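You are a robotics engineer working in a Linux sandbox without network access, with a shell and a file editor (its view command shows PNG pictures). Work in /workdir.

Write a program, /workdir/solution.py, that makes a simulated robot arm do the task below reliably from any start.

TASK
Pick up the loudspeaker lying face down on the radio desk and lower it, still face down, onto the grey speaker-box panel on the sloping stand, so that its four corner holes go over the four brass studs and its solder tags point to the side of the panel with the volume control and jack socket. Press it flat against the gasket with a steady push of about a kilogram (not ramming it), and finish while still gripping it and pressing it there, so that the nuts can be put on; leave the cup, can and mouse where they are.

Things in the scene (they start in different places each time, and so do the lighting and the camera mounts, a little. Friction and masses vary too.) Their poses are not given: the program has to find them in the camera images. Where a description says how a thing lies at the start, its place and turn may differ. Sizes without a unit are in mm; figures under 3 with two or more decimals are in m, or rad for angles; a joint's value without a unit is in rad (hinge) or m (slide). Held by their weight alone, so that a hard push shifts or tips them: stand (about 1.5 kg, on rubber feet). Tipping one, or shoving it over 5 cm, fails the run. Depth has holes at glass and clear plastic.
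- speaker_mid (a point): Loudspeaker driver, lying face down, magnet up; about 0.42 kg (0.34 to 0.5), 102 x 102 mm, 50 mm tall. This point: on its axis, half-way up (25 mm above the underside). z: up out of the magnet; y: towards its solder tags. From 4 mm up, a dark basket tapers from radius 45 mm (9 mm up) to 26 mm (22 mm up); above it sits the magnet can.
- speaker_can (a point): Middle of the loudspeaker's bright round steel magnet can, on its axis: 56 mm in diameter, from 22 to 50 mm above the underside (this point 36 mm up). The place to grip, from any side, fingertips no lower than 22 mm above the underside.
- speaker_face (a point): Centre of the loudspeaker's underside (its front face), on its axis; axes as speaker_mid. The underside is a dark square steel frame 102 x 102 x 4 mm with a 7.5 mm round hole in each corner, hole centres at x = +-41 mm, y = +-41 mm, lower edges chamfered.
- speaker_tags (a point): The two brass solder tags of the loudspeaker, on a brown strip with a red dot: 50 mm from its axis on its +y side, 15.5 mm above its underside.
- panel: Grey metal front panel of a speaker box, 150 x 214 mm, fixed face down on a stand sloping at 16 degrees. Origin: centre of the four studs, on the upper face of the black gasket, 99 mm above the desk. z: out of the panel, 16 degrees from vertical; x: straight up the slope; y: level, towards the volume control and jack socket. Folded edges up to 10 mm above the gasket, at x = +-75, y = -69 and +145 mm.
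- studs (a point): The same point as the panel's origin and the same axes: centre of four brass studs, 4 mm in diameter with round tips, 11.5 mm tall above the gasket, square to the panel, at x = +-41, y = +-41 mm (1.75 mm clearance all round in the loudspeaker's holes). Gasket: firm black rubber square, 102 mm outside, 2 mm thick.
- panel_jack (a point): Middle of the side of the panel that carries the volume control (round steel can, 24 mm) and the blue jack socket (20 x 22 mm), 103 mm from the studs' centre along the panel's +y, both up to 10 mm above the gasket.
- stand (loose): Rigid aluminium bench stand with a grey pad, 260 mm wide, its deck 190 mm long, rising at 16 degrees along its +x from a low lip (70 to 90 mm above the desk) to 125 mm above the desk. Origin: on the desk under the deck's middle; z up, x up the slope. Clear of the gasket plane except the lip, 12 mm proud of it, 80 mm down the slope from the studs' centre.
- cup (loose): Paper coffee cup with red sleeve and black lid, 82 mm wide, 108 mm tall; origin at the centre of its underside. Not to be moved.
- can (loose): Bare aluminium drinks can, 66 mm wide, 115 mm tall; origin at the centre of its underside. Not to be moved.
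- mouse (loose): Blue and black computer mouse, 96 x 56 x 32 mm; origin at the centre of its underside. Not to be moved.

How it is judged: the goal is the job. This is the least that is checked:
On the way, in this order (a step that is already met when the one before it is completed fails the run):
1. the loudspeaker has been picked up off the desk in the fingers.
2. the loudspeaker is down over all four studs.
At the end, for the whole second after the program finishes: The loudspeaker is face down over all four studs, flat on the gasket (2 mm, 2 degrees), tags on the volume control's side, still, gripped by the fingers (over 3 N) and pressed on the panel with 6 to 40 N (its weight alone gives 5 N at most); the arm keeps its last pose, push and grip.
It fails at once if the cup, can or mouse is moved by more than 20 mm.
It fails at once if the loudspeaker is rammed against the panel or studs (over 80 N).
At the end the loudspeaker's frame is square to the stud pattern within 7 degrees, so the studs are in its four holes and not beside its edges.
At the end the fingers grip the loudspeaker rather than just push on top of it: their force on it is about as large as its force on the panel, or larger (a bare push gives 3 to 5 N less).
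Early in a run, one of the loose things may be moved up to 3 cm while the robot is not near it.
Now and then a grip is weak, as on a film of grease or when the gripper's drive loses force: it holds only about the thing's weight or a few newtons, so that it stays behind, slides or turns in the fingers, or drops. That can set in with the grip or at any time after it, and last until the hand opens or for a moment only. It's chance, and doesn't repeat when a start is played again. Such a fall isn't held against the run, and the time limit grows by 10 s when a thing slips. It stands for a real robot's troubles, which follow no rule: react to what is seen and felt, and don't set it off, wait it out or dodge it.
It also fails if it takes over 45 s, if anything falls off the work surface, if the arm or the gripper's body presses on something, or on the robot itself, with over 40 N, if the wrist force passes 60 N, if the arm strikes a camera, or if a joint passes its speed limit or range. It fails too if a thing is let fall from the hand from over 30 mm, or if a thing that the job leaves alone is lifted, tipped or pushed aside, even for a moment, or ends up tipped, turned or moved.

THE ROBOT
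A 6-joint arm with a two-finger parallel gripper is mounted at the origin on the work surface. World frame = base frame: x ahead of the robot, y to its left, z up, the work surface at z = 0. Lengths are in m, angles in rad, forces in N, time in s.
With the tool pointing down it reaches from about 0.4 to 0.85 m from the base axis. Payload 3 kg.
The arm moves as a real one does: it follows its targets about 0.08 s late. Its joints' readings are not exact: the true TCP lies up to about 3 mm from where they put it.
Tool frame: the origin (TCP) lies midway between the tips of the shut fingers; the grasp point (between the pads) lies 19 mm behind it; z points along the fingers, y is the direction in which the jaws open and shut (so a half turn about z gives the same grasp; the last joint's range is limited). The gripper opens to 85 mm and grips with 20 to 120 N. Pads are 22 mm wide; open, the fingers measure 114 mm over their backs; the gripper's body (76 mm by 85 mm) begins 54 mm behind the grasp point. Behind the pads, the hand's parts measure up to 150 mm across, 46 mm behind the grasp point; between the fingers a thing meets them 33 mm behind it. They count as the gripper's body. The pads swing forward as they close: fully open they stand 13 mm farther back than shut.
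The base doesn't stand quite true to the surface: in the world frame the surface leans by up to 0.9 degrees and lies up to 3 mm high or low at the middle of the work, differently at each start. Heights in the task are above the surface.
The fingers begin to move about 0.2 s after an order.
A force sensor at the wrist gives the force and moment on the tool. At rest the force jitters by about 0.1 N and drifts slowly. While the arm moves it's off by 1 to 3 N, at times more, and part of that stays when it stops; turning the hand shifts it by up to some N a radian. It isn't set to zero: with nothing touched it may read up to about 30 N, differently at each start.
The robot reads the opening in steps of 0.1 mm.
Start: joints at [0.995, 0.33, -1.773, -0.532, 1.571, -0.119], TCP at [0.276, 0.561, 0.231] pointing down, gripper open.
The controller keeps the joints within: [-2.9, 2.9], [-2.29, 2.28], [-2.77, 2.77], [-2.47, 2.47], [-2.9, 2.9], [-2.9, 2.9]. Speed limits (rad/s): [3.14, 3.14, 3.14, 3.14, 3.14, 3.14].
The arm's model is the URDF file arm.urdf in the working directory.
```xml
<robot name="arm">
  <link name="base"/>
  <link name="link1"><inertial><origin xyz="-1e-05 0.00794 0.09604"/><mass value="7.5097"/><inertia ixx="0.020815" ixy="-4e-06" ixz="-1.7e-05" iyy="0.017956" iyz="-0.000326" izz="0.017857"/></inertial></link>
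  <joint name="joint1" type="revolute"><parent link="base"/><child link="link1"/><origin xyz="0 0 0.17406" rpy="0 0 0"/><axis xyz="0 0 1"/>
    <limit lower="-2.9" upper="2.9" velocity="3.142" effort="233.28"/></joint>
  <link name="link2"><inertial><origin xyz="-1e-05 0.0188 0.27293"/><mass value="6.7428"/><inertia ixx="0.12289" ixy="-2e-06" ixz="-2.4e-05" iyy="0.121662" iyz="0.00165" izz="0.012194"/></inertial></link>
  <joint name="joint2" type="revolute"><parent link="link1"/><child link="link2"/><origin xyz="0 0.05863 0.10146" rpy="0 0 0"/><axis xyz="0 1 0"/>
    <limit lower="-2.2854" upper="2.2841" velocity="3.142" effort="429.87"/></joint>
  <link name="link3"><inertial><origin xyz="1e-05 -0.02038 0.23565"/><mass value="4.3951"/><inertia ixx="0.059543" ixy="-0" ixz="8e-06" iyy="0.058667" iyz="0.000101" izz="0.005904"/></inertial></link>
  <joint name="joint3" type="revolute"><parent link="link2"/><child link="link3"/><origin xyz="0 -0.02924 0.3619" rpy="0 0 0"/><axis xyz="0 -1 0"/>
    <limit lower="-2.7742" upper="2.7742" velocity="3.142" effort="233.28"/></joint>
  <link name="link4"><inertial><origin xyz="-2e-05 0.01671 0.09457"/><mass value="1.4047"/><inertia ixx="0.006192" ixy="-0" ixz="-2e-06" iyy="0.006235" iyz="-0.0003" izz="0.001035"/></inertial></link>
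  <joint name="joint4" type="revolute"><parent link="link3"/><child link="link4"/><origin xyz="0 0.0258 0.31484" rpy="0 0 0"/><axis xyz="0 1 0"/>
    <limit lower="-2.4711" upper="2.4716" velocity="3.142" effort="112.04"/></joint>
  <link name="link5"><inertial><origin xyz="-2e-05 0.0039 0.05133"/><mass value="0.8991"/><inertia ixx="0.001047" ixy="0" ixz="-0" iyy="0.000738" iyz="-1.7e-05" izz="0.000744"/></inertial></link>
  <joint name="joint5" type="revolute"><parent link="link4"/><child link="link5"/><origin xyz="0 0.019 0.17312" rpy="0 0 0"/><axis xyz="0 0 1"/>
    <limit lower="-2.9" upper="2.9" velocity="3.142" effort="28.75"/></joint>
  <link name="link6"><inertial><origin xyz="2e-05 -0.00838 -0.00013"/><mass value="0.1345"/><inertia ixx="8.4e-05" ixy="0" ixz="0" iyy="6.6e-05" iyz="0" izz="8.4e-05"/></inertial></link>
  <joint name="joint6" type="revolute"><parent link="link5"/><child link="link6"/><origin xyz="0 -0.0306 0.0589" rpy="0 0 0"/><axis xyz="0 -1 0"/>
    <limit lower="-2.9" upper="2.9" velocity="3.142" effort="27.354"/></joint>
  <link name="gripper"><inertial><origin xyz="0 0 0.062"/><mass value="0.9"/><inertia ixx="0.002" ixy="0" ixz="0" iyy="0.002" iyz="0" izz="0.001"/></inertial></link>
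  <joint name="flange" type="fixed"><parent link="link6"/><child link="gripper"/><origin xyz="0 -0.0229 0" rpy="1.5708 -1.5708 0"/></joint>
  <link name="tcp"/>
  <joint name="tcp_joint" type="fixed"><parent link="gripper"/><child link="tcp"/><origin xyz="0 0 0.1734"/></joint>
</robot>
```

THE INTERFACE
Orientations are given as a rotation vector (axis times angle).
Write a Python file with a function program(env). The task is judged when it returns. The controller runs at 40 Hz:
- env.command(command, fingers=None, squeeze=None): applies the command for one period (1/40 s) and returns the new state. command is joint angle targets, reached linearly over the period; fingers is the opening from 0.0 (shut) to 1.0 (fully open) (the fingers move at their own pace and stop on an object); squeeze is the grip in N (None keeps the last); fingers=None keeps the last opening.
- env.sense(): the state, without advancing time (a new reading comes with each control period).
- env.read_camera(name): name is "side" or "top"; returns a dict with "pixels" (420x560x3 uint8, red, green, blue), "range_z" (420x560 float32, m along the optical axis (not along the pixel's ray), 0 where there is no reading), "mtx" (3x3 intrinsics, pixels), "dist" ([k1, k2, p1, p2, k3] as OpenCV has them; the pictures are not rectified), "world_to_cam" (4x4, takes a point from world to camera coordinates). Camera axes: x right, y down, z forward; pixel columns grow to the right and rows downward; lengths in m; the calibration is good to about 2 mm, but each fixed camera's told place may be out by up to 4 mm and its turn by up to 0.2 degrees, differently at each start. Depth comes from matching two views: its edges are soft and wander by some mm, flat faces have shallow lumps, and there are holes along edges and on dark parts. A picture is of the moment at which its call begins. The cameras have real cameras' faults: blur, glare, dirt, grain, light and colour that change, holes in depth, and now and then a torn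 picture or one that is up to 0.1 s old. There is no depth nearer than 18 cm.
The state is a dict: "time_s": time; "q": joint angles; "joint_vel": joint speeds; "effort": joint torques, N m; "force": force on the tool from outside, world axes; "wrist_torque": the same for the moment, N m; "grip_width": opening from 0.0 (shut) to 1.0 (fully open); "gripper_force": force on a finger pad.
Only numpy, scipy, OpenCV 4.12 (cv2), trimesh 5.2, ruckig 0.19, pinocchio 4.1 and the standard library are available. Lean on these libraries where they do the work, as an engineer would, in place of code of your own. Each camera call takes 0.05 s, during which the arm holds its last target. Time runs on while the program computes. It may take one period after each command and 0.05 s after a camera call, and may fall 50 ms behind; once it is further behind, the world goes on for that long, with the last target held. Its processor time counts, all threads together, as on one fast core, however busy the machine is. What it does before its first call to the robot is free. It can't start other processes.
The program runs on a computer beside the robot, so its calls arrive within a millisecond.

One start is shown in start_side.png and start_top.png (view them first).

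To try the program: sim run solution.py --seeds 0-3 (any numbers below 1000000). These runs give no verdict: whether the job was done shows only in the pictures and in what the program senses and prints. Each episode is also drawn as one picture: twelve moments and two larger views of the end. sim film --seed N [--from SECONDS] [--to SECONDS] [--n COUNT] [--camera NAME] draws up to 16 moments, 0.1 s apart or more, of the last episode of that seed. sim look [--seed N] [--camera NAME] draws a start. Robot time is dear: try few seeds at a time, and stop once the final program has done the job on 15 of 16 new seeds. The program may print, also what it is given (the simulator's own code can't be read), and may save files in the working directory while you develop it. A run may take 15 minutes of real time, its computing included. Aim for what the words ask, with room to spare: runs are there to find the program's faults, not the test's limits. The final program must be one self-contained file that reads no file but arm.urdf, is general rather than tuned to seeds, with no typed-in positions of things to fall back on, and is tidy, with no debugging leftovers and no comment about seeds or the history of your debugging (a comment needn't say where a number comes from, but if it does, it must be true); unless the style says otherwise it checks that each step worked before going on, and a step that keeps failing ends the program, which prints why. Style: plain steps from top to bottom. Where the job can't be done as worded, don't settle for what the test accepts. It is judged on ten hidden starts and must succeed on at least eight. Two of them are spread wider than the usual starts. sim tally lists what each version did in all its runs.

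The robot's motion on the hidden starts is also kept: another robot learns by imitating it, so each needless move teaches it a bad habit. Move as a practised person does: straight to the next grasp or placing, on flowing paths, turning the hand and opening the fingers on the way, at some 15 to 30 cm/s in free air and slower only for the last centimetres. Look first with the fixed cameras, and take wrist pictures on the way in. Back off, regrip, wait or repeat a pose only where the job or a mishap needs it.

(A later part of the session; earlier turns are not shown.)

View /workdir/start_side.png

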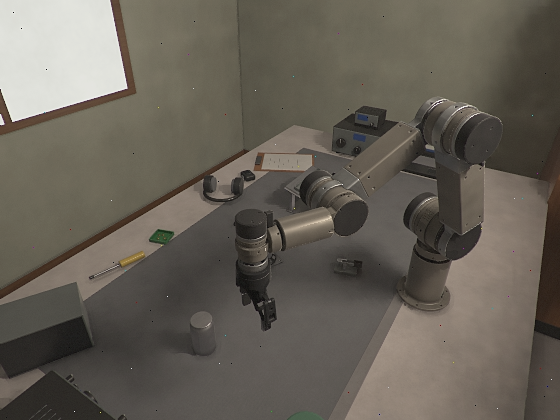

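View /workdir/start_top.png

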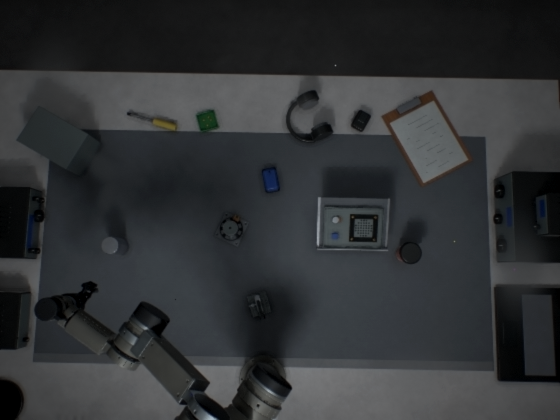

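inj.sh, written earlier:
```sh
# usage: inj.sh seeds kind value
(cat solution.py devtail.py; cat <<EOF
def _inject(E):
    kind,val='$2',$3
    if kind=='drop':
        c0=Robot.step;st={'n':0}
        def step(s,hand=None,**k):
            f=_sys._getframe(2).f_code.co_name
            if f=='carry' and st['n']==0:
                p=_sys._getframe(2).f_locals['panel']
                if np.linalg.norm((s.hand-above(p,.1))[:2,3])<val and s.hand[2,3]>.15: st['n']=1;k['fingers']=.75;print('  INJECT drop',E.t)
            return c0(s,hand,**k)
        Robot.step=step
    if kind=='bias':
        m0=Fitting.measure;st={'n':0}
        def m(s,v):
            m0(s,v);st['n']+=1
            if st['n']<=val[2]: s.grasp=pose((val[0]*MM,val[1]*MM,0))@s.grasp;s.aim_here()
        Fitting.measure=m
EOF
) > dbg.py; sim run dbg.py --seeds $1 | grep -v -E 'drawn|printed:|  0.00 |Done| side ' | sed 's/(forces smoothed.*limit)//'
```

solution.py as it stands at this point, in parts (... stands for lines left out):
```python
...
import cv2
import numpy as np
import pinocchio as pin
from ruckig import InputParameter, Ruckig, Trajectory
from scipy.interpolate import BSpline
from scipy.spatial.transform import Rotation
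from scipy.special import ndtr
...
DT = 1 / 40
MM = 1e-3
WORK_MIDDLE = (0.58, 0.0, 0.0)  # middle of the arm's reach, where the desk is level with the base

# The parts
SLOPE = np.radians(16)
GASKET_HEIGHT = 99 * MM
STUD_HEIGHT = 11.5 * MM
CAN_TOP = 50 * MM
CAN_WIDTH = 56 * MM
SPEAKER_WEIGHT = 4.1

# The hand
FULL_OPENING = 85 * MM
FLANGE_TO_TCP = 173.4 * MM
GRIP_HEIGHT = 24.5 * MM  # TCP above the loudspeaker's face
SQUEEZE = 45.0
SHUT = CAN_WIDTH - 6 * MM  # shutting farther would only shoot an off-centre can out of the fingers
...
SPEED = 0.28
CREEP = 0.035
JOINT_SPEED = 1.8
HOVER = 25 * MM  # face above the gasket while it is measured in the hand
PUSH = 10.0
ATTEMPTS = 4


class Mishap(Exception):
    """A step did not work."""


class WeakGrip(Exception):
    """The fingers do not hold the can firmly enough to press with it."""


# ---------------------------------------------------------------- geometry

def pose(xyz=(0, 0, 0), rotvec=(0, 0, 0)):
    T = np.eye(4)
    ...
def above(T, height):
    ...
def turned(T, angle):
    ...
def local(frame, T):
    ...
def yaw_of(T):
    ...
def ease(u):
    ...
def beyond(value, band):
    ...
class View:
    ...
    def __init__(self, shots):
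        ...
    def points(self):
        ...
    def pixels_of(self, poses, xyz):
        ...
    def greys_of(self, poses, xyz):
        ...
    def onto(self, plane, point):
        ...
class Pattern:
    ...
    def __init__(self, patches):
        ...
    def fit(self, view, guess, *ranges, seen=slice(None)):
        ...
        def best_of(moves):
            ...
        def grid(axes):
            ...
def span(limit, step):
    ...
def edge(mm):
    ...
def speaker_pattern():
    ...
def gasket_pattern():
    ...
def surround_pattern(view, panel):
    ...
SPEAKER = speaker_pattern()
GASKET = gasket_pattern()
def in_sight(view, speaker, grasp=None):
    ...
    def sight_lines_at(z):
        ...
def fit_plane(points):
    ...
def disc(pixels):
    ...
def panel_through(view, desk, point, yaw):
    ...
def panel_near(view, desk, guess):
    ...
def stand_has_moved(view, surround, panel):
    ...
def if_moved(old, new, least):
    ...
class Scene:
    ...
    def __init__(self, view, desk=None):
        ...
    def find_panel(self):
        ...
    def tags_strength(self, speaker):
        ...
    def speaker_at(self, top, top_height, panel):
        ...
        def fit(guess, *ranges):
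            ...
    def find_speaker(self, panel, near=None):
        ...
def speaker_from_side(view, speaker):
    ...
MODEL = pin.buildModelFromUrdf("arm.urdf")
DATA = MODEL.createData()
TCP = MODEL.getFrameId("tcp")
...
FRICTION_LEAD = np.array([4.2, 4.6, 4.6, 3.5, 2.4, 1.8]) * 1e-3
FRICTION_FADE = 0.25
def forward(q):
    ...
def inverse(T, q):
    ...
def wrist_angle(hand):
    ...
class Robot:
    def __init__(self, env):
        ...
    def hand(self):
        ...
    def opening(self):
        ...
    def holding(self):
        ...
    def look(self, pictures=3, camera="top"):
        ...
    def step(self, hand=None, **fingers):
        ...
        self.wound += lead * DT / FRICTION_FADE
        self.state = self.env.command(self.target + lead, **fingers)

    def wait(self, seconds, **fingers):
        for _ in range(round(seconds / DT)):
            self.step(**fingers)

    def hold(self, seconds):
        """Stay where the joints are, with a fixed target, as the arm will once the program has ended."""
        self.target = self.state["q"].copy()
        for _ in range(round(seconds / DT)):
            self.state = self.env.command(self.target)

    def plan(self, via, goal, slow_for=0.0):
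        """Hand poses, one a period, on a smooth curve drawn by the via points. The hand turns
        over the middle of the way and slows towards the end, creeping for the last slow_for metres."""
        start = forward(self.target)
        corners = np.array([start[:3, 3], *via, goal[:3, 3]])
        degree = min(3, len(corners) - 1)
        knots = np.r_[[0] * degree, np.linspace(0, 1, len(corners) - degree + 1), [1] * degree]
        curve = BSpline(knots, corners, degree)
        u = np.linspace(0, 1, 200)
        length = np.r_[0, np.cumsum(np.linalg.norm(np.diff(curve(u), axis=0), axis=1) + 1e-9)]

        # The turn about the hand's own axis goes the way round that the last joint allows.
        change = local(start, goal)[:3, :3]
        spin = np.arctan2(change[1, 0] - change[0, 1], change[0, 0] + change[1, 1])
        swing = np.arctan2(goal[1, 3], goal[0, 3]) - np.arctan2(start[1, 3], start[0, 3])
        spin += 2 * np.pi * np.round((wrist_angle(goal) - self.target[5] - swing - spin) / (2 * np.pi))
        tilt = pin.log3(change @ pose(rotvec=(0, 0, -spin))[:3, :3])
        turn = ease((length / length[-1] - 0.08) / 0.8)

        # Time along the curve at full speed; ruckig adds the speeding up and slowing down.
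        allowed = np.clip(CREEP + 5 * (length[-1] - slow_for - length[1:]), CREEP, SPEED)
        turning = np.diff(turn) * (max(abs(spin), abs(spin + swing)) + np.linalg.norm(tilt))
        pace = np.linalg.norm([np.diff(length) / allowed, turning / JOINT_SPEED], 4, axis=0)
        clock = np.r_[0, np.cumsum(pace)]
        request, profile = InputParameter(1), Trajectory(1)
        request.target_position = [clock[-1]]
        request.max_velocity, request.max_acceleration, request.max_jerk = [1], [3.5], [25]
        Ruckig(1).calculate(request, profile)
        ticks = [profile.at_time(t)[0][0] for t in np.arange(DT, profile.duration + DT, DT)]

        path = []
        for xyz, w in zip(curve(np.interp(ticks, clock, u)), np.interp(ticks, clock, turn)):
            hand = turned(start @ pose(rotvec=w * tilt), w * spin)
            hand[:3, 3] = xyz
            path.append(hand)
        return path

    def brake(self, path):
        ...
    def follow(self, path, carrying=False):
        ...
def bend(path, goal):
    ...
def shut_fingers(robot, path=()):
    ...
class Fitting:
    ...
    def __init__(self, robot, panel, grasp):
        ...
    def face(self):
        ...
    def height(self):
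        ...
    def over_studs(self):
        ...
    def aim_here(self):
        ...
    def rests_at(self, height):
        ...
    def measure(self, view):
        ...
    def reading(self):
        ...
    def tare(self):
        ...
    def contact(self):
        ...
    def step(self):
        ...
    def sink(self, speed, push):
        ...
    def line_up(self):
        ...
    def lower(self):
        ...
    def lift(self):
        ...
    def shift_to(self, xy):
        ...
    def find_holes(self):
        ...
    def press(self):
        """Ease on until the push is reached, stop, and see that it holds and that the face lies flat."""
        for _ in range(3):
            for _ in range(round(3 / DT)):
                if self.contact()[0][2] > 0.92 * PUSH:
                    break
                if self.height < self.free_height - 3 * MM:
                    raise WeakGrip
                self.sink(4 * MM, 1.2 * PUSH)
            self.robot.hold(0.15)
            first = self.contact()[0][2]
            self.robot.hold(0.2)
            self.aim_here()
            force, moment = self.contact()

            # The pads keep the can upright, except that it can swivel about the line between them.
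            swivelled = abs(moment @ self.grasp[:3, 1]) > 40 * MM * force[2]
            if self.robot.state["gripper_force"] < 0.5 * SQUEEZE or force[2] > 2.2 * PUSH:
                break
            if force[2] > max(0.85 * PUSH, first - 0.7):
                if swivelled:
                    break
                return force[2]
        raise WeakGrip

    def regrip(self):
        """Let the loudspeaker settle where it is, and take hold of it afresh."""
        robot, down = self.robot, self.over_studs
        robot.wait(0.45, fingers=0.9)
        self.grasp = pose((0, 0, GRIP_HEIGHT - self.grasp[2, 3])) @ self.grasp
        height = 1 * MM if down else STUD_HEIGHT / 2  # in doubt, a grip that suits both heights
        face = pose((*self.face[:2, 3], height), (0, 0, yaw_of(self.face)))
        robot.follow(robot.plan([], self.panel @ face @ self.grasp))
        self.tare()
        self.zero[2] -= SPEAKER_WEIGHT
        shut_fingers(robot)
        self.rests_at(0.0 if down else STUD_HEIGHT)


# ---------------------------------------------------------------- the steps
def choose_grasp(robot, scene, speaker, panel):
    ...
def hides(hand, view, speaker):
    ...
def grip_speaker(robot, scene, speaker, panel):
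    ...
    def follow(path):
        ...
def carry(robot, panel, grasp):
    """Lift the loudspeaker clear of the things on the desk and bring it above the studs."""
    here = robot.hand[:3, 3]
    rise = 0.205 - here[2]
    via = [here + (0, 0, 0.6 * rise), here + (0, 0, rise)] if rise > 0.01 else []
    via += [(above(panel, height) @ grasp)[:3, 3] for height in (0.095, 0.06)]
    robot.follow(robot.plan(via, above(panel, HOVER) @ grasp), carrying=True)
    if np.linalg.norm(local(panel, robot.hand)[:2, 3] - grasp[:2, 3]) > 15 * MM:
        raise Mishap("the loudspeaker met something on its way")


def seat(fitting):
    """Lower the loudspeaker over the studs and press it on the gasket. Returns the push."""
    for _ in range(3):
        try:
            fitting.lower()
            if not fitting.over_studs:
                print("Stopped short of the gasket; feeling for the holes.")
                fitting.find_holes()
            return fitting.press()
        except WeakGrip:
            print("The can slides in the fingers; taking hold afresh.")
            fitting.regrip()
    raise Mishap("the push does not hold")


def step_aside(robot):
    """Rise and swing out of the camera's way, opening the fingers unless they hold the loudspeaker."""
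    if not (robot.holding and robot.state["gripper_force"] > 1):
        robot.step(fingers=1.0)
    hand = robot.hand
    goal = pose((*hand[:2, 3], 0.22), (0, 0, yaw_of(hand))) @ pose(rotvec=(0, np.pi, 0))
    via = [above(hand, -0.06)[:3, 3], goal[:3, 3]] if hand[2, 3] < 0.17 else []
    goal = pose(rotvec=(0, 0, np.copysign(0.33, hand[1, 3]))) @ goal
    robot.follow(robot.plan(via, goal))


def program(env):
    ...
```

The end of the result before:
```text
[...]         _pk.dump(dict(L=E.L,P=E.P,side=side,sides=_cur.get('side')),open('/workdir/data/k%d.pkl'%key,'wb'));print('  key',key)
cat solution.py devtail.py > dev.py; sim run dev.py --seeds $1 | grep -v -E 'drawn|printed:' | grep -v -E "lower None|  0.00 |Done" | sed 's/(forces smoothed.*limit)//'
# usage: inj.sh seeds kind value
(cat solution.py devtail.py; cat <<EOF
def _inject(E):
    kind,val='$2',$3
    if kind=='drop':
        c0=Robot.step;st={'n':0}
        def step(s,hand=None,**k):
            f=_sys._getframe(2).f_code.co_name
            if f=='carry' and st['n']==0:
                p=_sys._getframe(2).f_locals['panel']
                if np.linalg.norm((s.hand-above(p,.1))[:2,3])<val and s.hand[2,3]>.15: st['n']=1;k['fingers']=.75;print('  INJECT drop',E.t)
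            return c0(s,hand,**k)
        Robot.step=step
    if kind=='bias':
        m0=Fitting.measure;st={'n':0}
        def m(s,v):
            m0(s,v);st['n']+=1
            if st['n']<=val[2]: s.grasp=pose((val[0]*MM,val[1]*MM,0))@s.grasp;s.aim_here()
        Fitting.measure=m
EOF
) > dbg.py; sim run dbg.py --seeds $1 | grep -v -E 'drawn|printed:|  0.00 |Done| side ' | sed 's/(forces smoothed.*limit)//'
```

```bash
cd /workdir && cat tr.py; ls -t data | head -14; sim tally | tail -30
```

```text
from solution import *
import pickle,sys
np.set_printoptions(precision=1,suppress=True,linewidth=220,floatmode='fixed')
d=pickle.load(open('data/k%s.pkl'%sys.argv[1],'rb'));t0,t1,n=float(sys.argv[2]),float(sys.argv[3]),int(sys.argv[4])
prev=None
for i,(tag,s,q,f) in enumerate(d['L']):
    H=forward(s['q']);v=0 if prev is None else np.linalg.norm(H[:3,3]-prev[0])/(s['time_s']-prev[1]);prev=H[:3,3],s['time_s']
    if not t0<=s['time_s']<=t1 or i%n: continue
    o='%.2f %-14s v %3.0f w %.1f g %.0f'%(s['time_s'],tag[-14:],v*1e3,s['grip_width']*85,s['gripper_force'])
    if f is None: print(o,H[:3,3]*1e3,s['force'],s['q'][5].round(2));continue
    pan,g,z,xyz,rv=f;face=local(pan,H@np.linalg.inv(g));F,M=(np.r_[s['force'],s['wrist_torque']]-z).reshape(2,3)@pan[:3,:3];M=M+np.cross((0,0,.198),F)
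    print(o,xyz*1e3,face[:3,3]*1e3,rv*1e3,pin.log3(face[:3,:3])*1e3,'F',F,'M',M*100)
k12502.pkl
k15826.pkl
k5075.pkl
k1297.pkl
k9541.pkl
k3384.pkl
k22899.pkl
k10719.pkl
k7287.pkl
k18722.pkl
k9591.pkl
k10846.pkl
k8780.pkl
k22076.pkl
versions 1-8: 24 runs
version 9, dbg.py: 5 runs, on seeds 0,2,5-7; peak wrist force 0 N, highest fall 0 mm, largest shift of a thing to be left alone 0 mm
version 10, dev.py: 4 runs, on seeds 5-8; peak wrist force 17 N, highest fall 0 mm, largest shift of a thing to be left alone 0 mm
version 11, dev.py: 6 runs, on seeds 6,9-13; peak wrist force 29 N, highest fall 0 mm, largest shift of a thing to be left alone 0 mm
version 12, dev.py: 6 runs, on seeds 0-2,9,12,14; peak wrist force 18 N, highest fall 0 mm, largest shift of a thing to be left alone 0 mm
version 13, dev.py: 8 runs, on seeds 9,12,15-20; peak wrist force 19 N, highest fall 0 mm, largest shift of a thing to be left alone 0 mm
version 14, dbg.py: 4 runs, on seeds 9,14,16,20; peak wrist force 30 N, highest fall 0 mm, largest shift of a thing to be left alone 0 mm
version 15, dbg.py: 2 runs, on seeds 21-22; peak wrist force 15 N, highest fall 132 mm, largest shift of a thing to be left alone 2 mm
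version 16, dbg.py: 2 runs, on seeds 23-24; peak wrist force 18 N, highest fall 56 mm, largest shift of a thing to be left alone 0 mm
version 17, dbg.py: 2 runs, on seeds 25-26; peak wrist force 26 N, highest fall 29 mm, largest shift of a thing to be left alone 0 mm
version 18, dbg.py: 1 runs, on seeds 27; peak wrist force 17 N, highest fall 0 mm, largest shift of a thing to be left alone 0 mm
version 19, dbg.py: 1 runs, on seeds 28; peak wrist force 18 N, highest fall 0 mm, largest shift of a thing to be left alone 0 mm
version 20, dbg.py: 1 runs, on seeds 29; peak wrist force 18 N, highest fall 0 mm, largest shift of a thing to be left alone 0 mm
The program as it stands hasn't run.
```

```bash
cd /workdir && cat > pr.py <<'E'
from solution import *
import pickle,sys
np.set_printoptions(precision=2,suppress=True,linewidth=220,floatmode='fixed')
for key in sys.argv[1:]:
    d=pickle.load(open('data/k%s.pkl'%key,'rb'));print('==',key)
    L=d['L'];idx=[i for i,l in enumerate(L) if 'press' in l[0]]
    if not idx: continue
    for i in range(idx[0]-4,min(idx[0]+75,len(L))):
        tag,s,q,f=L[i];pan,g,z,xyz,rv=f
        face=local(pan,forward(s['q'])@np.linalg.inv(g));cm=local(pan,forward(q)@np.linalg.inv(g))
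        F=(s['force']-z[:3])@pan[:3,:3]
        print('%.2f %-12s aim %.2f cmd %.2f h %.2f'%(s['time_s'],tag[-12:],xyz[2]*1e3,cm[2,3]*1e3,face[2,3]*1e3),F,(q-s['q'])*1e3)
E
python pr.py 12502 15826
```

```text
== 12502
19.93 g/lower/sink aim 0.77 cmd 0.71 h 1.17 [-0.19 -0.47  0.90] [-1.06  1.68  0.25 -1.36 -1.80 -0.74]
19.96 g/lower/sink aim 0.65 cmd 0.58 h 1.06 [-0.87 -0.79  1.86] [-1.07  1.68  0.18 -1.33 -1.23 -0.80]
19.98 g/lower/sink aim 0.52 cmd 0.44 h 0.97 [-1.21 -0.77  2.65] [-1.03  1.76  0.20 -1.25 -1.33 -0.69]
20.01 g/lower/sink aim 0.46 cmd 0.39 h 0.87 [-1.78 -0.94  3.65] [-0.95  1.52  0.20 -0.98 -1.09 -0.73]
20.03 g/press/sink aim 0.39 cmd 0.31 h 0.79 [-3.13 -1.21  5.52] [-0.97  1.35  0.16 -0.67 -1.07 -0.77]
20.06 g/press/sink aim 0.33 cmd 0.25 h 0.73 [-4.87 -1.90  9.12] [-1.01  1.23  0.22 -0.40 -1.08 -0.78]
20.08 g/press/sink aim 0.31 cmd 0.21 h 0.71 [-6.12 -2.64 11.09] [-0.99  1.01  0.41  0.30 -0.95 -0.78]
20.11 g/press/hold aim 0.31 cmd 0.71 h 0.73 [-5.83 -2.51 11.23] [-0.04 -0.18 -0.05  0.37  0.04  0.03]
20.13 g/press/hold aim 0.31 cmd 0.71 h 0.71 [-5.40 -2.29  9.01] [-0.05 -0.26  0.04  0.50 -0.02 -0.00]
20.16 g/press/hold aim 0.31 cmd 0.71 h 0.73 [-5.07 -1.91  8.69] [-0.05 -0.28 -0.04  0.57 -0.03  0.00]
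20.18 g/press/hold aim 0.31 cmd 0.71 h 0.71 [-5.05 -1.80  8.52] [-0.02 -0.30 -0.01  0.54 -0.02  0.04]
20.21 g/press/hold aim 0.31 cmd 0.71 h 0.73 [-4.99 -1.92  8.33] [-0.04 -0.27 -0.01  0.55 -0.02 -0.00]
20.23 g/press/hold aim 0.31 cmd 0.71 h 0.71 [-5.06 -1.87  8.24] [-0.01 -0.31 -0.01  0.54 -0.01  0.00]
20.26 g/press/hold aim 0.31 cmd 0.71 h 0.75 [-5.12 -1.97  8.20] [ 0.02  0.07  0.02  0.09 -0.03 -0.06]
20.28 g/press/hold aim 0.31 cmd 0.71 h 0.72 [-5.26 -1.94  7.66] [-0.02 -0.00  0.03  0.08 -0.01  0.02]
20.31 g/press/hold aim 0.31 cmd 0.71 h 0.76 [-4.63 -1.58  6.40] [ 0.00  0.03  0.01  0.19 -0.03 -0.01]
20.33 g/press/hold aim 0.31 cmd 0.71 h 0.73 [-4.49 -1.33  5.95] [-0.01 -0.04 -0.01  0.18 -0.03  0.01]
20.36 g/press/hold aim 0.31 cmd 0.71 h 0.75 [-4.31 -1.25  5.89] [-0.02 -0.01 -0.01  0.21 -0.06  0.01]
20.38 g/press/hold aim 0.31 cmd 0.71 h 0.77 [-4.27 -1.32  5.71] [-0.02  0.02  0.05  0.29 -0.04  0.01]
20.41 g/press/hold aim 0.31 cmd 0.71 h 0.78 [-4.30 -1.36  5.83] [-0.03  0.05  0.04  0.26  0.01 -0.02]
20.43 g/press/hold aim 0.31 cmd 0.71 h 0.80 [-4.37 -1.32  5.85] [ 0.02  0.07 -0.02  0.27 -0.01 -0.00]
20.46 g/press/sink aim 0.65 cmd -0.37 h 0.75 [-4.27 -1.37  5.74] [ 3.59 -0.84 -3.76  4.34  0.07  1.14]
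20.48 g/press/sink aim 0.60 cmd 0.15 h 0.76 [-4.37 -1.26  5.78] [ 3.51  0.16 -2.50  1.28  0.18  0.97]
20.51 g/press/sink aim 0.54 cmd 0.31 h 0.77 [-4.31 -1.39  5.73] [ 2.47  0.81 -1.70 -0.28  0.06  0.73]
20.53 g/press/sink aim 0.49 cmd 0.50 h 0.79 [-4.29 -1.38  5.79] [ 1.84  1.13 -0.59 -0.91  0.01  0.73]
20.56 g/press/sink aim 0.44 cmd 0.55 h 0.75 [-4.34 -1.37  5.79] [ 1.60  1.33 -0.02 -1.27  0.22  0.28]
20.58 g/press/sink aim 0.38 cmd 0.54 h 0.72 [-4.66 -1.90 11.16] [ 0.96  1.37  0.37 -1.28 -0.17  0.54]
20.61 g/press/hold aim 0.38 cmd 0.72 h 0.72 [-6.21 -2.27  8.51] [-0.00 -0.34  0.03  0.64 -0.03 -0.03]
20.63 g/press/hold aim 0.38 cmd 0.72 h 0.73 [-5.24 -1.57  6.39] [ 0.02 -0.50  0.03  1.00 -0.02 -0.04]
20.66 g/press/hold aim 0.38 cmd 0.72 h 0.74 [-5.04 -1.49  6.44] [ 0.03 -0.50  0.02  1.05 -0.04 -0.02]
20.68 g/press/hold aim 0.38 cmd 0.72 h 0.74 [-4.93 -1.47  6.33] [-0.00 -0.49  0.01  1.04 -0.03 -0.03]
20.71 g/press/hold aim 0.38 cmd 0.72 h 0.75 [-5.00 -1.55  6.34] [ 0.01 -0.47  0.05  1.07 -0.01 -0.01]
20.73 g/press/hold aim 0.38 cmd 0.72 h 0.74 [-4.96 -1.53  6.30] [ 0.04 -0.49  0.03  1.06 -0.04 -0.06]
20.76 g/press/hold aim 0.38 cmd 0.74 h 0.74 [-5.08 -1.53  6.35] [-0.03 -0.01  0.00 -0.01  0.02  0.05]
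20.78 g/press/hold aim 0.38 cmd 0.74 h 0.74 [-5.01 -1.50  6.34] [-0.02  0.01 -0.03 -0.04  0.01  0.03]
20.81 g/press/hold aim 0.38 cmd 0.74 h 0.76 [-5.00 -1.52  6.36] [-0.03  0.01 -0.05  0.02 -0.04 -0.01]
20.83 g/press/hold aim 0.38 cmd 0.74 h 0.72 [-5.05 -1.54  6.38] [-0.01 -0.04 -0.03 -0.06 -0.01  0.04]
20.86 g/press/hold aim 0.38 cmd 0.74 h 0.73 [-4.94 -1.58  6.28] [-0.03 -0.02  0.03 -0.01 -0.01 -0.00]
20.88 g/press/hold aim 0.38 cmd 0.74 h 0.75 [-4.99 -1.67  6.40] [-0.06  0.03  0.01 -0.02 -0.01  0.02]
20.91 g/press/hold aim 0.38 cmd 0.74 h 0.74 [-4.97 -1.54  6.35] [-0.03 -0.01 -0.00 -0.03  0.03  0.02]
20.93 g/press/hold aim 0.38 cmd 0.74 h 0.71 [-4.98 -1.43  6.35] [-0.04 -0.02  0.05 -0.07  0.01  0.00]
20.96 g/press/sink aim 0.69 cmd 1.06 h 0.75 [-5.02 -1.60  6.30] [ 1.31 -1.56 -1.92  0.44  0.16  0.77]
20.98 g/press/sink aim 0.64 cmd 0.45 h 0.74 [-5.09 -1.55  6.33] [ 1.04  0.32 -1.64 -0.44 -0.01  0.81]
21.01 g/press/sink aim 0.59 cmd 0.38 h 0.72 [-4.86 -1.66  6.37] [ 0.45  0.80 -1.24 -0.94 -0.13  0.58]
21.03 g/press/sink aim 0.55 cmd 0.50 h 0.74 [-4.96 -1.50  6.27] [ 1.08  1.13 -0.44 -1.17  0.70  0.33]
21.06 g/press/sink aim 0.50 cmd 0.54 h 0.75 [-4.89 -1.62  6.46] [ 0.18  1.38  0.43 -1.35  0.28  0.20]
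21.08 g/press/sink aim 0.45 cmd 0.54 h 0.70 [-6.40 -2.02  8.23] [ 0.14  1.30  0.74 -1.16  0.19  0.17]
21.11 g/press/sink aim 0.41 cmd 0.56 h 0.72 [-4.87 -1.76  6.66] [-0.18  1.06  1.09 -0.49  0.43  0.08]
21.13 g/press/sink aim 0.37 cmd 0.31 h 0.66 [-5.41 -2.05  7.95] [ 0.15  0.85  0.84  0.60  0.14 -0.03]
21.16 g/press/sink aim 0.33 cmd -0.44 h 0.66 [-5.96 -2.48 10.79] [0.11 0.80 1.12 4.17 0.35 0.31]
21.18 g/press/hold aim 0.33 cmd 0.66 h 0.64 [-5.49 -2.64 13.90] [-0.02 -0.08 -0.01  0.04  0.03 -0.02]
21.21 g/press/hold aim 0.33 cmd 0.66 h 0.63 [-5.48 -2.60 13.77] [-0.02 -0.10  0.00  0.06  0.00 -0.04]
21.23 g/press/hold aim 0.33 cmd 0.66 h 0.61 [-5.46 -2.70 13.61] [-0.06 -0.14  0.01  0.05 -0.01  0.00]
21.26 g/press/hold aim 0.33 cmd 0.66 h 0.64 [-5.39 -2.74 13.75] [-0.03 -0.08  0.00  0.07 -0.02 -0.01]
21.28 g/press/hold aim 0.33 cmd 0.66 h 0.63 [-5.46 -2.76 13.68] [-0.03 -0.10  0.02  0.06  0.04 -0.00]
21.31 g/press/hold aim 0.33 cmd 0.66 h 0.61 [-5.34 -2.74 13.67] [-0.04 -0.16 -0.01  0.07 -0.05 -0.04]
21.33 g/press/hold aim 0.33 cmd 0.61 h 0.65 [-6.42 -2.79 10.21] [0.02 0.01 0.00 0.14 0.06 0.03]
21.36 g/press/hold aim 0.33 cmd 0.61 h 0.69 [-4.83 -1.91  6.02] [ 0.02  0.00  0.01  0.33  0.06 -0.01]
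21.38 g/press/hold aim 0.33 cmd 0.61 h 0.70 [-5.00 -1.96  6.04] [ 0.06  0.01 -0.01  0.35 -0.02  0.05]
21.41 g/press/hold aim 0.33 cmd 0.61 h 0.70 [-5.04 -1.88  6.12] [-0.01  0.03  0.03  0.36  0.03  0.06]
21.43 g/press/hold aim 0.33 cmd 0.61 h 0.67 [-5.04 -1.97  6.08] [ 0.04  0.00  0.04  0.31 -0.02 -0.00]
21.46 g/press/hold aim 0.33 cmd 0.61 h 0.70 [-5.13 -1.94  6.14] [ 0.05  0.03 -0.02  0.34  0.01  0.02]
21.48 g/press/hold aim 0.33 cmd 0.61 h 0.70 [-4.98 -1.91  6.08] [0.03 0.04 0.03 0.34 0.04 0.03]
21.51 g/press/hold aim 0.33 cmd 0.61 h 0.71 [-5.03 -1.92  6.12] [ 0.01  0.05  0.00  0.34  0.06 -0.00]
21.53 /regrip/wait aim 0.61 cmd 0.54 h 0.70 [-5.01 -1.91  6.05] [ 1.67 -3.73 -2.93  5.93  0.38  0.44]
21.56 /regrip/wait aim 0.61 cmd 0.69 h 0.70 [-4.99 -1.93  6.05] [ 1.33 -3.70 -2.67  5.33  0.01  0.57]
21.58 /regrip/wait aim 0.61 cmd 0.60 h 0.70 [-5.08 -1.86  6.18] [ 1.28 -3.01 -2.11  4.82 -0.34  0.58]
21.61 /regrip/wait aim 0.61 cmd 0.56 h 0.68 [-5.01 -1.97  6.18] [ 1.02 -2.67 -2.14  4.18 -0.03  0.34]
21.63 /regrip/wait aim 0.61 cmd 0.94 h 0.68 [-5.12 -2.02  6.12] [ 1.42 -3.12 -1.67  3.93  0.13  0.40]
21.66 /regrip/wait aim 0.61 cmd 0.91 h 0.67 [-5.04 -1.96  6.12] [ 1.05 -2.64 -0.71  3.74 -0.13  0.38]
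21.68 /regrip/wait aim 0.61 cmd 1.03 h 0.70 [-5.07 -1.95  6.12] [ 0.91 -2.92 -1.30  3.40  0.06  0.33]
21.71 /regrip/wait aim 0.61 cmd 0.68 h 0.70 [-5.04 -1.86  6.20] [ 1.32 -1.77 -0.85  3.14 -0.02  0.15]
21.73 /regrip/wait aim 0.61 cmd 0.51 h 0.73 [ 0.95 -0.71  4.40] [ 0.68 -1.33 -1.27  2.66  0.12  0.40]
21.76 /regrip/wait aim 0.61 cmd 0.21 h 0.71 [ 0.55 -0.58  3.48] [ 1.06 -1.04 -2.05  2.76  0.27  0.12]
21.78 /regrip/wait aim 0.61 cmd 0.58 h 0.70 [ 0.81 -0.44  3.94] [ 1.03 -1.62 -1.80  2.43  0.27  0.24]
21.81 /regrip/wait aim 0.61 cmd 0.75 h 0.71 [ 1.08 -0.30  4.22] [ 0.49 -1.66 -1.15  2.22  0.21  0.20]
21.83 /regrip/wait aim 0.61 cmd 0.55 h 0.72 [ 0.99 -0.47  3.97] [ 0.56 -1.34 -1.74  2.04 -0.08  0.07]
21.86 /regrip/wait aim 0.61 cmd 0.38 h 0.74 [ 0.89 -0.46  4.03] [ 0.93 -0.67 -1.38  1.94  0.04  0.22]
21.88 /regrip/wait aim 0.61 cmd 0.15 h 0.71 [ 0.94 -0.41  4.08] [ 0.68 -0.26 -1.68  1.75 -0.06  0.05]
== 15826
13.78 g/lower/sink aim 0.63 cmd 0.98 h 0.97 [-0.01  0.22  0.27] [ 4.43  1.57  0.33 -1.41  1.16 -0.53]
13.80 g/lower/sink aim 0.51 cmd 0.88 h 0.86 [-0.93 -0.34  1.85] [ 2.98  1.62  1.14 -1.32  0.87 -0.71]
13.82 g/lower/sink aim 0.38 cmd 0.80 h 0.75 [-1.16 -0.59  2.80] [ 2.25  1.63  1.68 -1.22  0.65 -0.93]
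13.85 g/lower/sink aim 0.32 cmd 0.68 h 0.69 [-1.99 -0.96  4.07] [ 1.91  1.47  1.55 -0.89  0.57 -0.87]
13.88 g/press/sink aim 0.25 cmd 0.60 h 0.61 [-3.45 -1.90  6.53] [ 1.52  1.32  1.62 -0.61  0.57 -0.81]
13.90 g/press/sink aim 0.20 cmd 0.45 h 0.58 [-4.75 -3.24  9.64] [ 0.46  1.20  1.61 -0.20  0.63 -0.90]
13.93 g/press/hold aim 0.20 cmd 0.58 h 0.53 [-6.10 -4.29 11.47] [-0.02 -0.33  0.03  0.45 -0.02 -0.01]
13.95 g/press/hold aim 0.20 cmd 0.58 h 0.57 [-3.88 -2.12  7.72] [ 0.00 -0.40 -0.05  0.68 -0.01  0.03]
13.97 g/press/hold aim 0.20 cmd 0.58 h 0.55 [-3.69 -1.84  7.69] [-0.00 -0.40  0.01  0.68 -0.02 -0.01]
14.00 g/press/hold aim 0.20 cmd 0.58 h 0.55 [-3.69 -1.87  7.69] [-0.01 -0.42 -0.02  0.68 -0.04  0.01]
14.03 g/press/hold aim 0.20 cmd 0.58 h 0.57 [-3.74 -1.84  7.61] [ 0.00 -0.38  0.01  0.71 -0.02 -0.02]
14.05 g/press/hold aim 0.20 cmd 0.58 h 0.55 [-3.68 -1.90  7.66] [-0.00 -0.40  0.01  0.65 -0.04 -0.00]
14.07 g/press/hold aim 0.20 cmd 0.55 h 0.57 [-3.73 -1.86  7.62] [-0.04  0.03 -0.00  0.03  0.01  0.01]
14.10 g/press/hold aim 0.20 cmd 0.55 h 0.57 [-3.69 -1.75  7.81] [ 0.01 -0.02 -0.05  0.07  0.01  0.00]
14.12 g/press/hold aim 0.20 cmd 0.55 h 0.56 [-3.77 -1.71  7.62] [ 0.00 -0.01 -0.01  0.05  0.02 -0.01]
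14.15 g/press/hold aim 0.20 cmd 0.55 h 0.57 [-3.66 -1.80  7.62] [ 0.01 -0.00 -0.03  0.07  0.02 -0.02]
14.18 g/press/hold aim 0.20 cmd 0.55 h 0.58 [-3.62 -1.82  7.51] [ 0.03  0.06 -0.00  0.03  0.01 -0.01]
14.20 g/press/hold aim 0.20 cmd 0.55 h 0.58 [-3.61 -1.76  7.67] [-0.03  0.01 -0.01  0.08 -0.00  0.02]
14.22 g/press/hold aim 0.20 cmd 0.55 h 0.57 [-3.69 -1.81  7.51] [ 0.04 -0.02 -0.02  0.10 -0.01 -0.02]
14.25 g/press/hold aim 0.20 cmd 0.55 h 0.57 [-3.69 -1.75  7.52] [ 0.03  0.02 -0.01  0.03  0.01  0.01]
14.28 g/press/sink aim 0.51 cmd 0.43 h 0.58 [-3.68 -1.76  7.71] [ 1.69 -1.83 -3.06  2.15 -0.67  0.19]
14.30 g/press/sink aim 0.47 cmd 0.07 h 0.59 [-3.67 -1.91  7.65] [ 0.21 -0.24 -2.10  0.98 -0.43  0.09]
14.32 g/press/sink aim 0.43 cmd 0.01 h 0.59 [-3.64 -1.79  7.55] [ 0.77  0.53 -2.05 -0.05 -0.76  0.26]
14.35 g/press/sink aim 0.40 cmd 0.09 h 0.58 [-3.65 -1.87  7.59] [ 0.15  0.90 -1.24 -0.66 -0.35 -0.16]
14.38 g/press/sink aim 0.36 cmd 0.14 h 0.59 [-3.72 -1.82  7.61] [ 0.11  1.08 -0.91 -0.94 -0.38 -0.12]
14.40 g/press/sink aim 0.32 cmd 0.12 h 0.58 [-3.62 -1.77  7.55] [-0.28  1.26 -0.64 -1.12 -0.22 -0.23]
14.43 g/press/sink aim 0.28 cmd 0.25 h 0.59 [-2.83 -1.33  4.71] [ 0.16  1.30  0.07 -0.98 -0.13 -0.24]
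14.45 g/press/sink aim 0.22 cmd 0.34 h 0.61 [-3.44 -1.58  5.89] [ 0.03  1.21  0.87 -0.45 -0.18 -0.43]
14.47 g/press/sink aim 0.16 cmd 0.11 h 0.56 [-4.65 -2.71  8.99] [-0.81  1.07  0.92  0.40 -0.27 -0.36]
14.50 g/press/sink aim 0.14 cmd -0.66 h 0.52 [-5.56 -3.59 11.71] [-0.35  0.89  1.12  4.28  0.09 -0.54]
14.53 g/press/hold aim 0.14 cmd 0.52 h 0.50 [-5.38 -3.72 15.49] [ 0.06 -0.11 -0.00  0.14  0.06  0.05]
14.55 g/press/hold aim 0.14 cmd 0.52 h 0.51 [-5.11 -3.71 15.44] [ 0.04 -0.08  0.00  0.13  0.02  0.04]
14.57 g/press/hold aim 0.14 cmd 0.52 h 0.50 [-5.26 -3.66 15.44] [ 0.04 -0.10 -0.02  0.14  0.08  0.00]
14.60 g/press/hold aim 0.14 cmd 0.52 h 0.50 [-5.33 -3.73 15.40] [ 0.03 -0.09  0.02  0.13  0.04  0.02]
14.62 g/press/hold aim 0.14 cmd 0.52 h 0.51 [-5.30 -3.60 15.00] [ 0.05 -0.09  0.02  0.18  0.07  0.04]
14.65 g/press/hold aim 0.14 cmd 0.52 h 0.57 [-4.00 -1.83  7.13] [ 0.07 -0.09  0.04  0.44  0.03  0.04]
14.68 g/press/hold aim 0.14 cmd 0.57 h 0.57 [-3.20 -1.28  5.99] [-0.01 -0.04 -0.05  0.07 -0.02 -0.04]
14.70 g/press/hold aim 0.14 cmd 0.57 h 0.60 [-3.10 -1.25  5.90] [-0.04 -0.03 -0.08  0.14 -0.01 -0.01]
14.72 g/press/hold aim 0.14 cmd 0.57 h 0.56 [-3.13 -1.22  5.86] [-0.00 -0.06 -0.05  0.05 -0.02 -0.05]
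14.75 g/press/hold aim 0.14 cmd 0.57 h 0.58 [-3.19 -1.17  5.92] [-0.03 -0.04 -0.03  0.09 -0.08 -0.06]
14.78 g/press/hold aim 0.14 cmd 0.57 h 0.57 [-3.09 -1.14  5.99] [-0.04 -0.03 -0.04  0.02 -0.03 -0.04]
14.80 g/press/hold aim 0.14 cmd 0.57 h 0.58 [-3.09 -1.24  5.79] [-0.03 -0.04 -0.05  0.07 -0.05 -0.03]
14.82 g/press/hold aim 0.14 cmd 0.57 h 0.56 [-3.14 -1.20  5.95] [-0.01 -0.05 -0.04  0.05 -0.04 -0.02]
14.85 g/press/hold aim 0.14 cmd 0.57 h 0.57 [-3.18 -1.26  5.88] [-0.03 -0.04 -0.04  0.06 -0.01 -0.02]
14.88 g/press/sink aim 0.51 cmd 0.61 h 0.58 [-3.19 -1.37  5.86] [ 0.62 -1.72 -2.59  1.19 -0.51  0.06]
14.90 g/press/sink aim 0.46 cmd 0.28 h 0.58 [-3.12 -1.22  5.89] [ 0.80  0.25 -1.66 -0.38 -0.57  0.07]
14.93 g/press/sink aim 0.41 cmd 0.21 h 0.59 [-3.06 -1.22  5.98] [-0.03  0.93 -1.03 -1.11 -0.37 -0.22]
14.95 g/press/sink aim 0.35 cmd 0.29 h 0.57 [-3.21 -1.21  5.90] [-0.23  1.18 -0.23 -1.39 -0.78 -0.43]
14.97 g/press/sink aim 0.30 cmd 0.34 h 0.59 [-3.11 -1.22  5.87] [ 0.03  1.43  0.20 -1.53 -0.18 -0.34]
15.00 g/press/sink aim 0.25 cmd 0.36 h 0.59 [-2.00 -0.60  4.17] [-0.39  1.35  0.79 -1.13 -0.22 -0.25]
15.03 g/press/sink aim 0.18 cmd 0.35 h 0.58 [-3.22 -1.39  6.00] [-0.66  1.19  1.25 -0.50 -0.34 -0.50]
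15.05 g/press/sink aim 0.13 cmd -0.02 h 0.54 [-4.49 -2.60  9.17] [-0.67  1.05  1.40  1.39 -0.37 -0.38]
15.07 g/press/sink aim 0.10 cmd -0.99 h 0.52 [-5.16 -3.25 13.17] [-0.85  0.93  1.48  5.85  0.44 -0.35]
15.10 g/press/hold aim 0.10 cmd 0.52 h 0.49 [-4.52 -3.48 16.65] [ 0.00 -0.12  0.01  0.07 -0.02 -0.04]
15.12 g/press/hold aim 0.10 cmd 0.52 h 0.50 [-4.50 -3.44 16.28] [-0.00 -0.10 -0.00  0.09  0.01 -0.03]
15.15 g/press/hold aim 0.10 cmd 0.52 h 0.48 [-4.58 -3.29 16.31] [ 0.03 -0.12  0.00  0.07  0.00  0.03]
15.18 g/press/hold aim 0.10 cmd 0.52 h 0.49 [-4.53 -3.40 16.15] [ 0.00 -0.10 -0.02  0.03 -0.00 -0.00]
15.20 g/press/hold aim 0.10 cmd 0.52 h 0.53 [-6.02 -3.50 11.48] [ 0.03 -0.11  0.04  0.27 -0.01 -0.04]
15.22 g/press/hold aim 0.10 cmd 0.52 h 0.56 [-3.21 -1.44  7.14] [ 0.01 -0.15  0.02  0.48 -0.03 -0.05]
15.25 g/press/hold aim 0.10 cmd 0.56 h 0.56 [-3.41 -1.37  7.17] [ 0.00 -0.00 -0.02 -0.02  0.01  0.02]
15.28 g/press/hold aim 0.10 cmd 0.56 h 0.56 [-3.43 -1.53  7.17] [ 0.04 -0.00 -0.02  0.02  0.00  0.05]
15.30 g/press/hold aim 0.10 cmd 0.56 h 0.57 [-3.47 -1.45  7.19] [ 0.01  0.02 -0.02 -0.01  0.00  0.04]
15.32 g/press/hold aim 0.10 cmd 0.56 h 0.56 [-3.44 -1.44  7.22] [-0.01 -0.01 -0.02 -0.01  0.01  0.01]
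15.35 g/press/hold aim 0.10 cmd 0.56 h 0.53 [-3.47 -1.34  7.25] [ 0.00 -0.03 -0.02 -0.06 -0.03  0.01]
15.38 g/press/hold aim 0.10 cmd 0.56 h 0.57 [-3.42 -1.52  7.19] [ 0.02  0.03 -0.01  0.01  0.00  0.04]
15.40 g/press/hold aim 0.10 cmd 0.56 h 0.57 [-3.36 -1.38  7.19] [ 0.03  0.02 -0.07 -0.04  0.01  0.02]
15.43 g/press/hold aim 0.10 cmd 0.56 h 0.58 [-3.39 -1.46  7.24] [ 0.01  0.04 -0.02  0.02 -0.01 -0.00]
15.45 /regrip/wait aim 0.56 cmd 1.31 h 0.55 [-3.35 -1.50  7.27] [ 1.49 -3.92 -2.60  2.63 -0.22  0.46]
15.47 /regrip/wait aim 0.56 cmd 1.71 h 0.55 [-3.37 -1.39  7.25] [ 0.94 -4.45 -2.44  1.91 -0.19  0.53]
15.50 /regrip/wait aim 0.56 cmd 1.45 h 0.54 [-3.34 -1.49  7.21] [ 0.96 -3.27 -2.31  0.75 -0.48  0.69]
15.53 /regrip/wait aim 0.56 cmd 1.62 h 0.58 [-3.38 -1.46  7.18] [ 0.64 -3.56 -1.78  1.13 -0.09  0.41]
15.55 /regrip/wait aim 0.56 cmd 0.95 h 0.55 [-3.49 -1.43  7.27] [ 1.16 -2.37 -2.50  1.11 -0.66  0.56]
15.57 /regrip/wait aim 0.56 cmd 1.35 h 0.55 [-3.45 -1.57  7.24] [ 0.63 -2.83 -1.03  1.38 -0.02  0.32]
15.60 /regrip/wait aim 0.56 cmd 1.31 h 0.56 [-3.36 -1.42  7.28] [ 1.19 -2.63 -1.46  1.02 -0.23  0.51]
15.62 /regrip/wait aim 0.56 cmd 1.03 h 0.56 [-3.28 -1.47  7.35] [ 0.85 -2.02 -1.78  0.65 -0.16  0.28]
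15.65 /regrip/wait aim 0.56 cmd 0.97 h 0.57 [ 0.99 -0.19  3.94] [ 0.93 -1.71 -1.32  0.74 -0.07  0.29]
15.68 /regrip/wait aim 0.56 cmd 0.80 h 0.55 [ 0.55 -0.11  3.06] [ 0.98 -1.50 -1.72  0.65 -0.03  0.37]
15.70 /regrip/wait aim 0.56 cmd 1.12 h 0.56 [ 0.87 -0.10  3.49] [ 0.61 -2.17 -1.22  0.96  0.11  0.05]
15.72 /regrip/wait aim 0.56 cmd 0.91 h 0.57 [ 1.13 -0.07  3.70] [ 0.63 -1.55 -1.26  0.70  0.01  0.19]
```

```bash
cd /workdir && python - <<'E'
s=open('solution.py').read()
def rep(a,b):
    global s
    assert s.count(a)==1,a
    s=s.replace(a,b)
rep('''    def hold(self, seconds):
        """Stay where the joints are, with a fixed target, as the arm will once the program has ended."""
        self.target = self.state["q"].copy()
        for _ in range(round(seconds / DT)):
            self.state = self.env.command(self.target)
''','''    def stop(self):
        """Stay where the joints are, unwinding their servos so that none is on the point of slipping."""
        self.target = self.state["q"].copy()
        for _ in range(round(1.2 * FRICTION_FADE / DT)):
            self.state = self.env.command(self.target - self.wound)
            self.wound -= self.wound * DT / FRICTION_FADE

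    def hold(self, seconds):
        """Keep the bare target, as the arm will once the program has ended."""
        for _ in range(round(seconds / DT)):
            self.state = self.env.command(self.target)
''')
rep('''            self.robot.hold(0.15)
            first''','''            self.robot.stop()
            first''')
rep('''        allowed = np.clip(CREEP + 5 * (length[-1] - slow_for - length[1:]), CREEP, SPEED)
''','''        top_speed = np.clip(1.5 * np.linalg.norm(corners[-1] - corners[0]), 0.1, SPEED)  # short hops bend tightly
        allowed = np.clip(CREEP + 5 * (length[-1] - slow_for - length[1:]), CREEP, top_speed)
''')
rep('''        self.tare()
        self.zero[2] -= SPEAKER_WEIGHT
        shut_fingers(robot)
        self.rests_at(0.0 if down else STUD_HEIGHT)
''','''        shut_fingers(robot)
        self.rests_at(0.0 if down else STUD_HEIGHT)
        self.lift()  # the closing pads have pushed it down
        self.tare()
''')
rep('SPEAKER_WEIGHT = 4.1\n','')
rep('''    robot.follow(robot.plan(via, above(panel, HOVER) @ grasp), carrying=True)
    if np.linalg.norm(local(panel, robot.hand)[:2, 3] - grasp[:2, 3]) > 15 * MM:
''','''    goal = above(panel, HOVER) @ grasp
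    robot.follow(robot.plan(via, goal), carrying=True)
    if np.linalg.norm(local(goal, robot.hand)[:3, 3]) > 20 * MM:
''')
rep('''    hand = robot.hand
    goal = pose((*hand[:2, 3], 0.22)''','''    hand = robot.hand
    bearing = np.arctan2(hand[1, 3], hand[0, 3])
    if abs(bearing) > 1.0 and hand[2, 3] > 0.2:
        return
    goal = pose((*hand[:2, 3], 0.22)''')
rep("np.copysign(0.33, hand[1, 3])","np.copysign(0.33, bearing)")
rep('''"""The fingers do not hold the can firmly enough to press with it."""''','''"""The can slides or swivels in the fingers when it is pressed."""''')
rep("The can slides in the fingers; taking hold afresh.","The can gives in the fingers; taking hold afresh.")
open('solution.py','w').write(s)
E
sh inj.sh 28-29 bias '(0.005,0,1)' 2>&1 | head -0; grep -n "bias" ~/.bash_history 2>/dev/null | head
```

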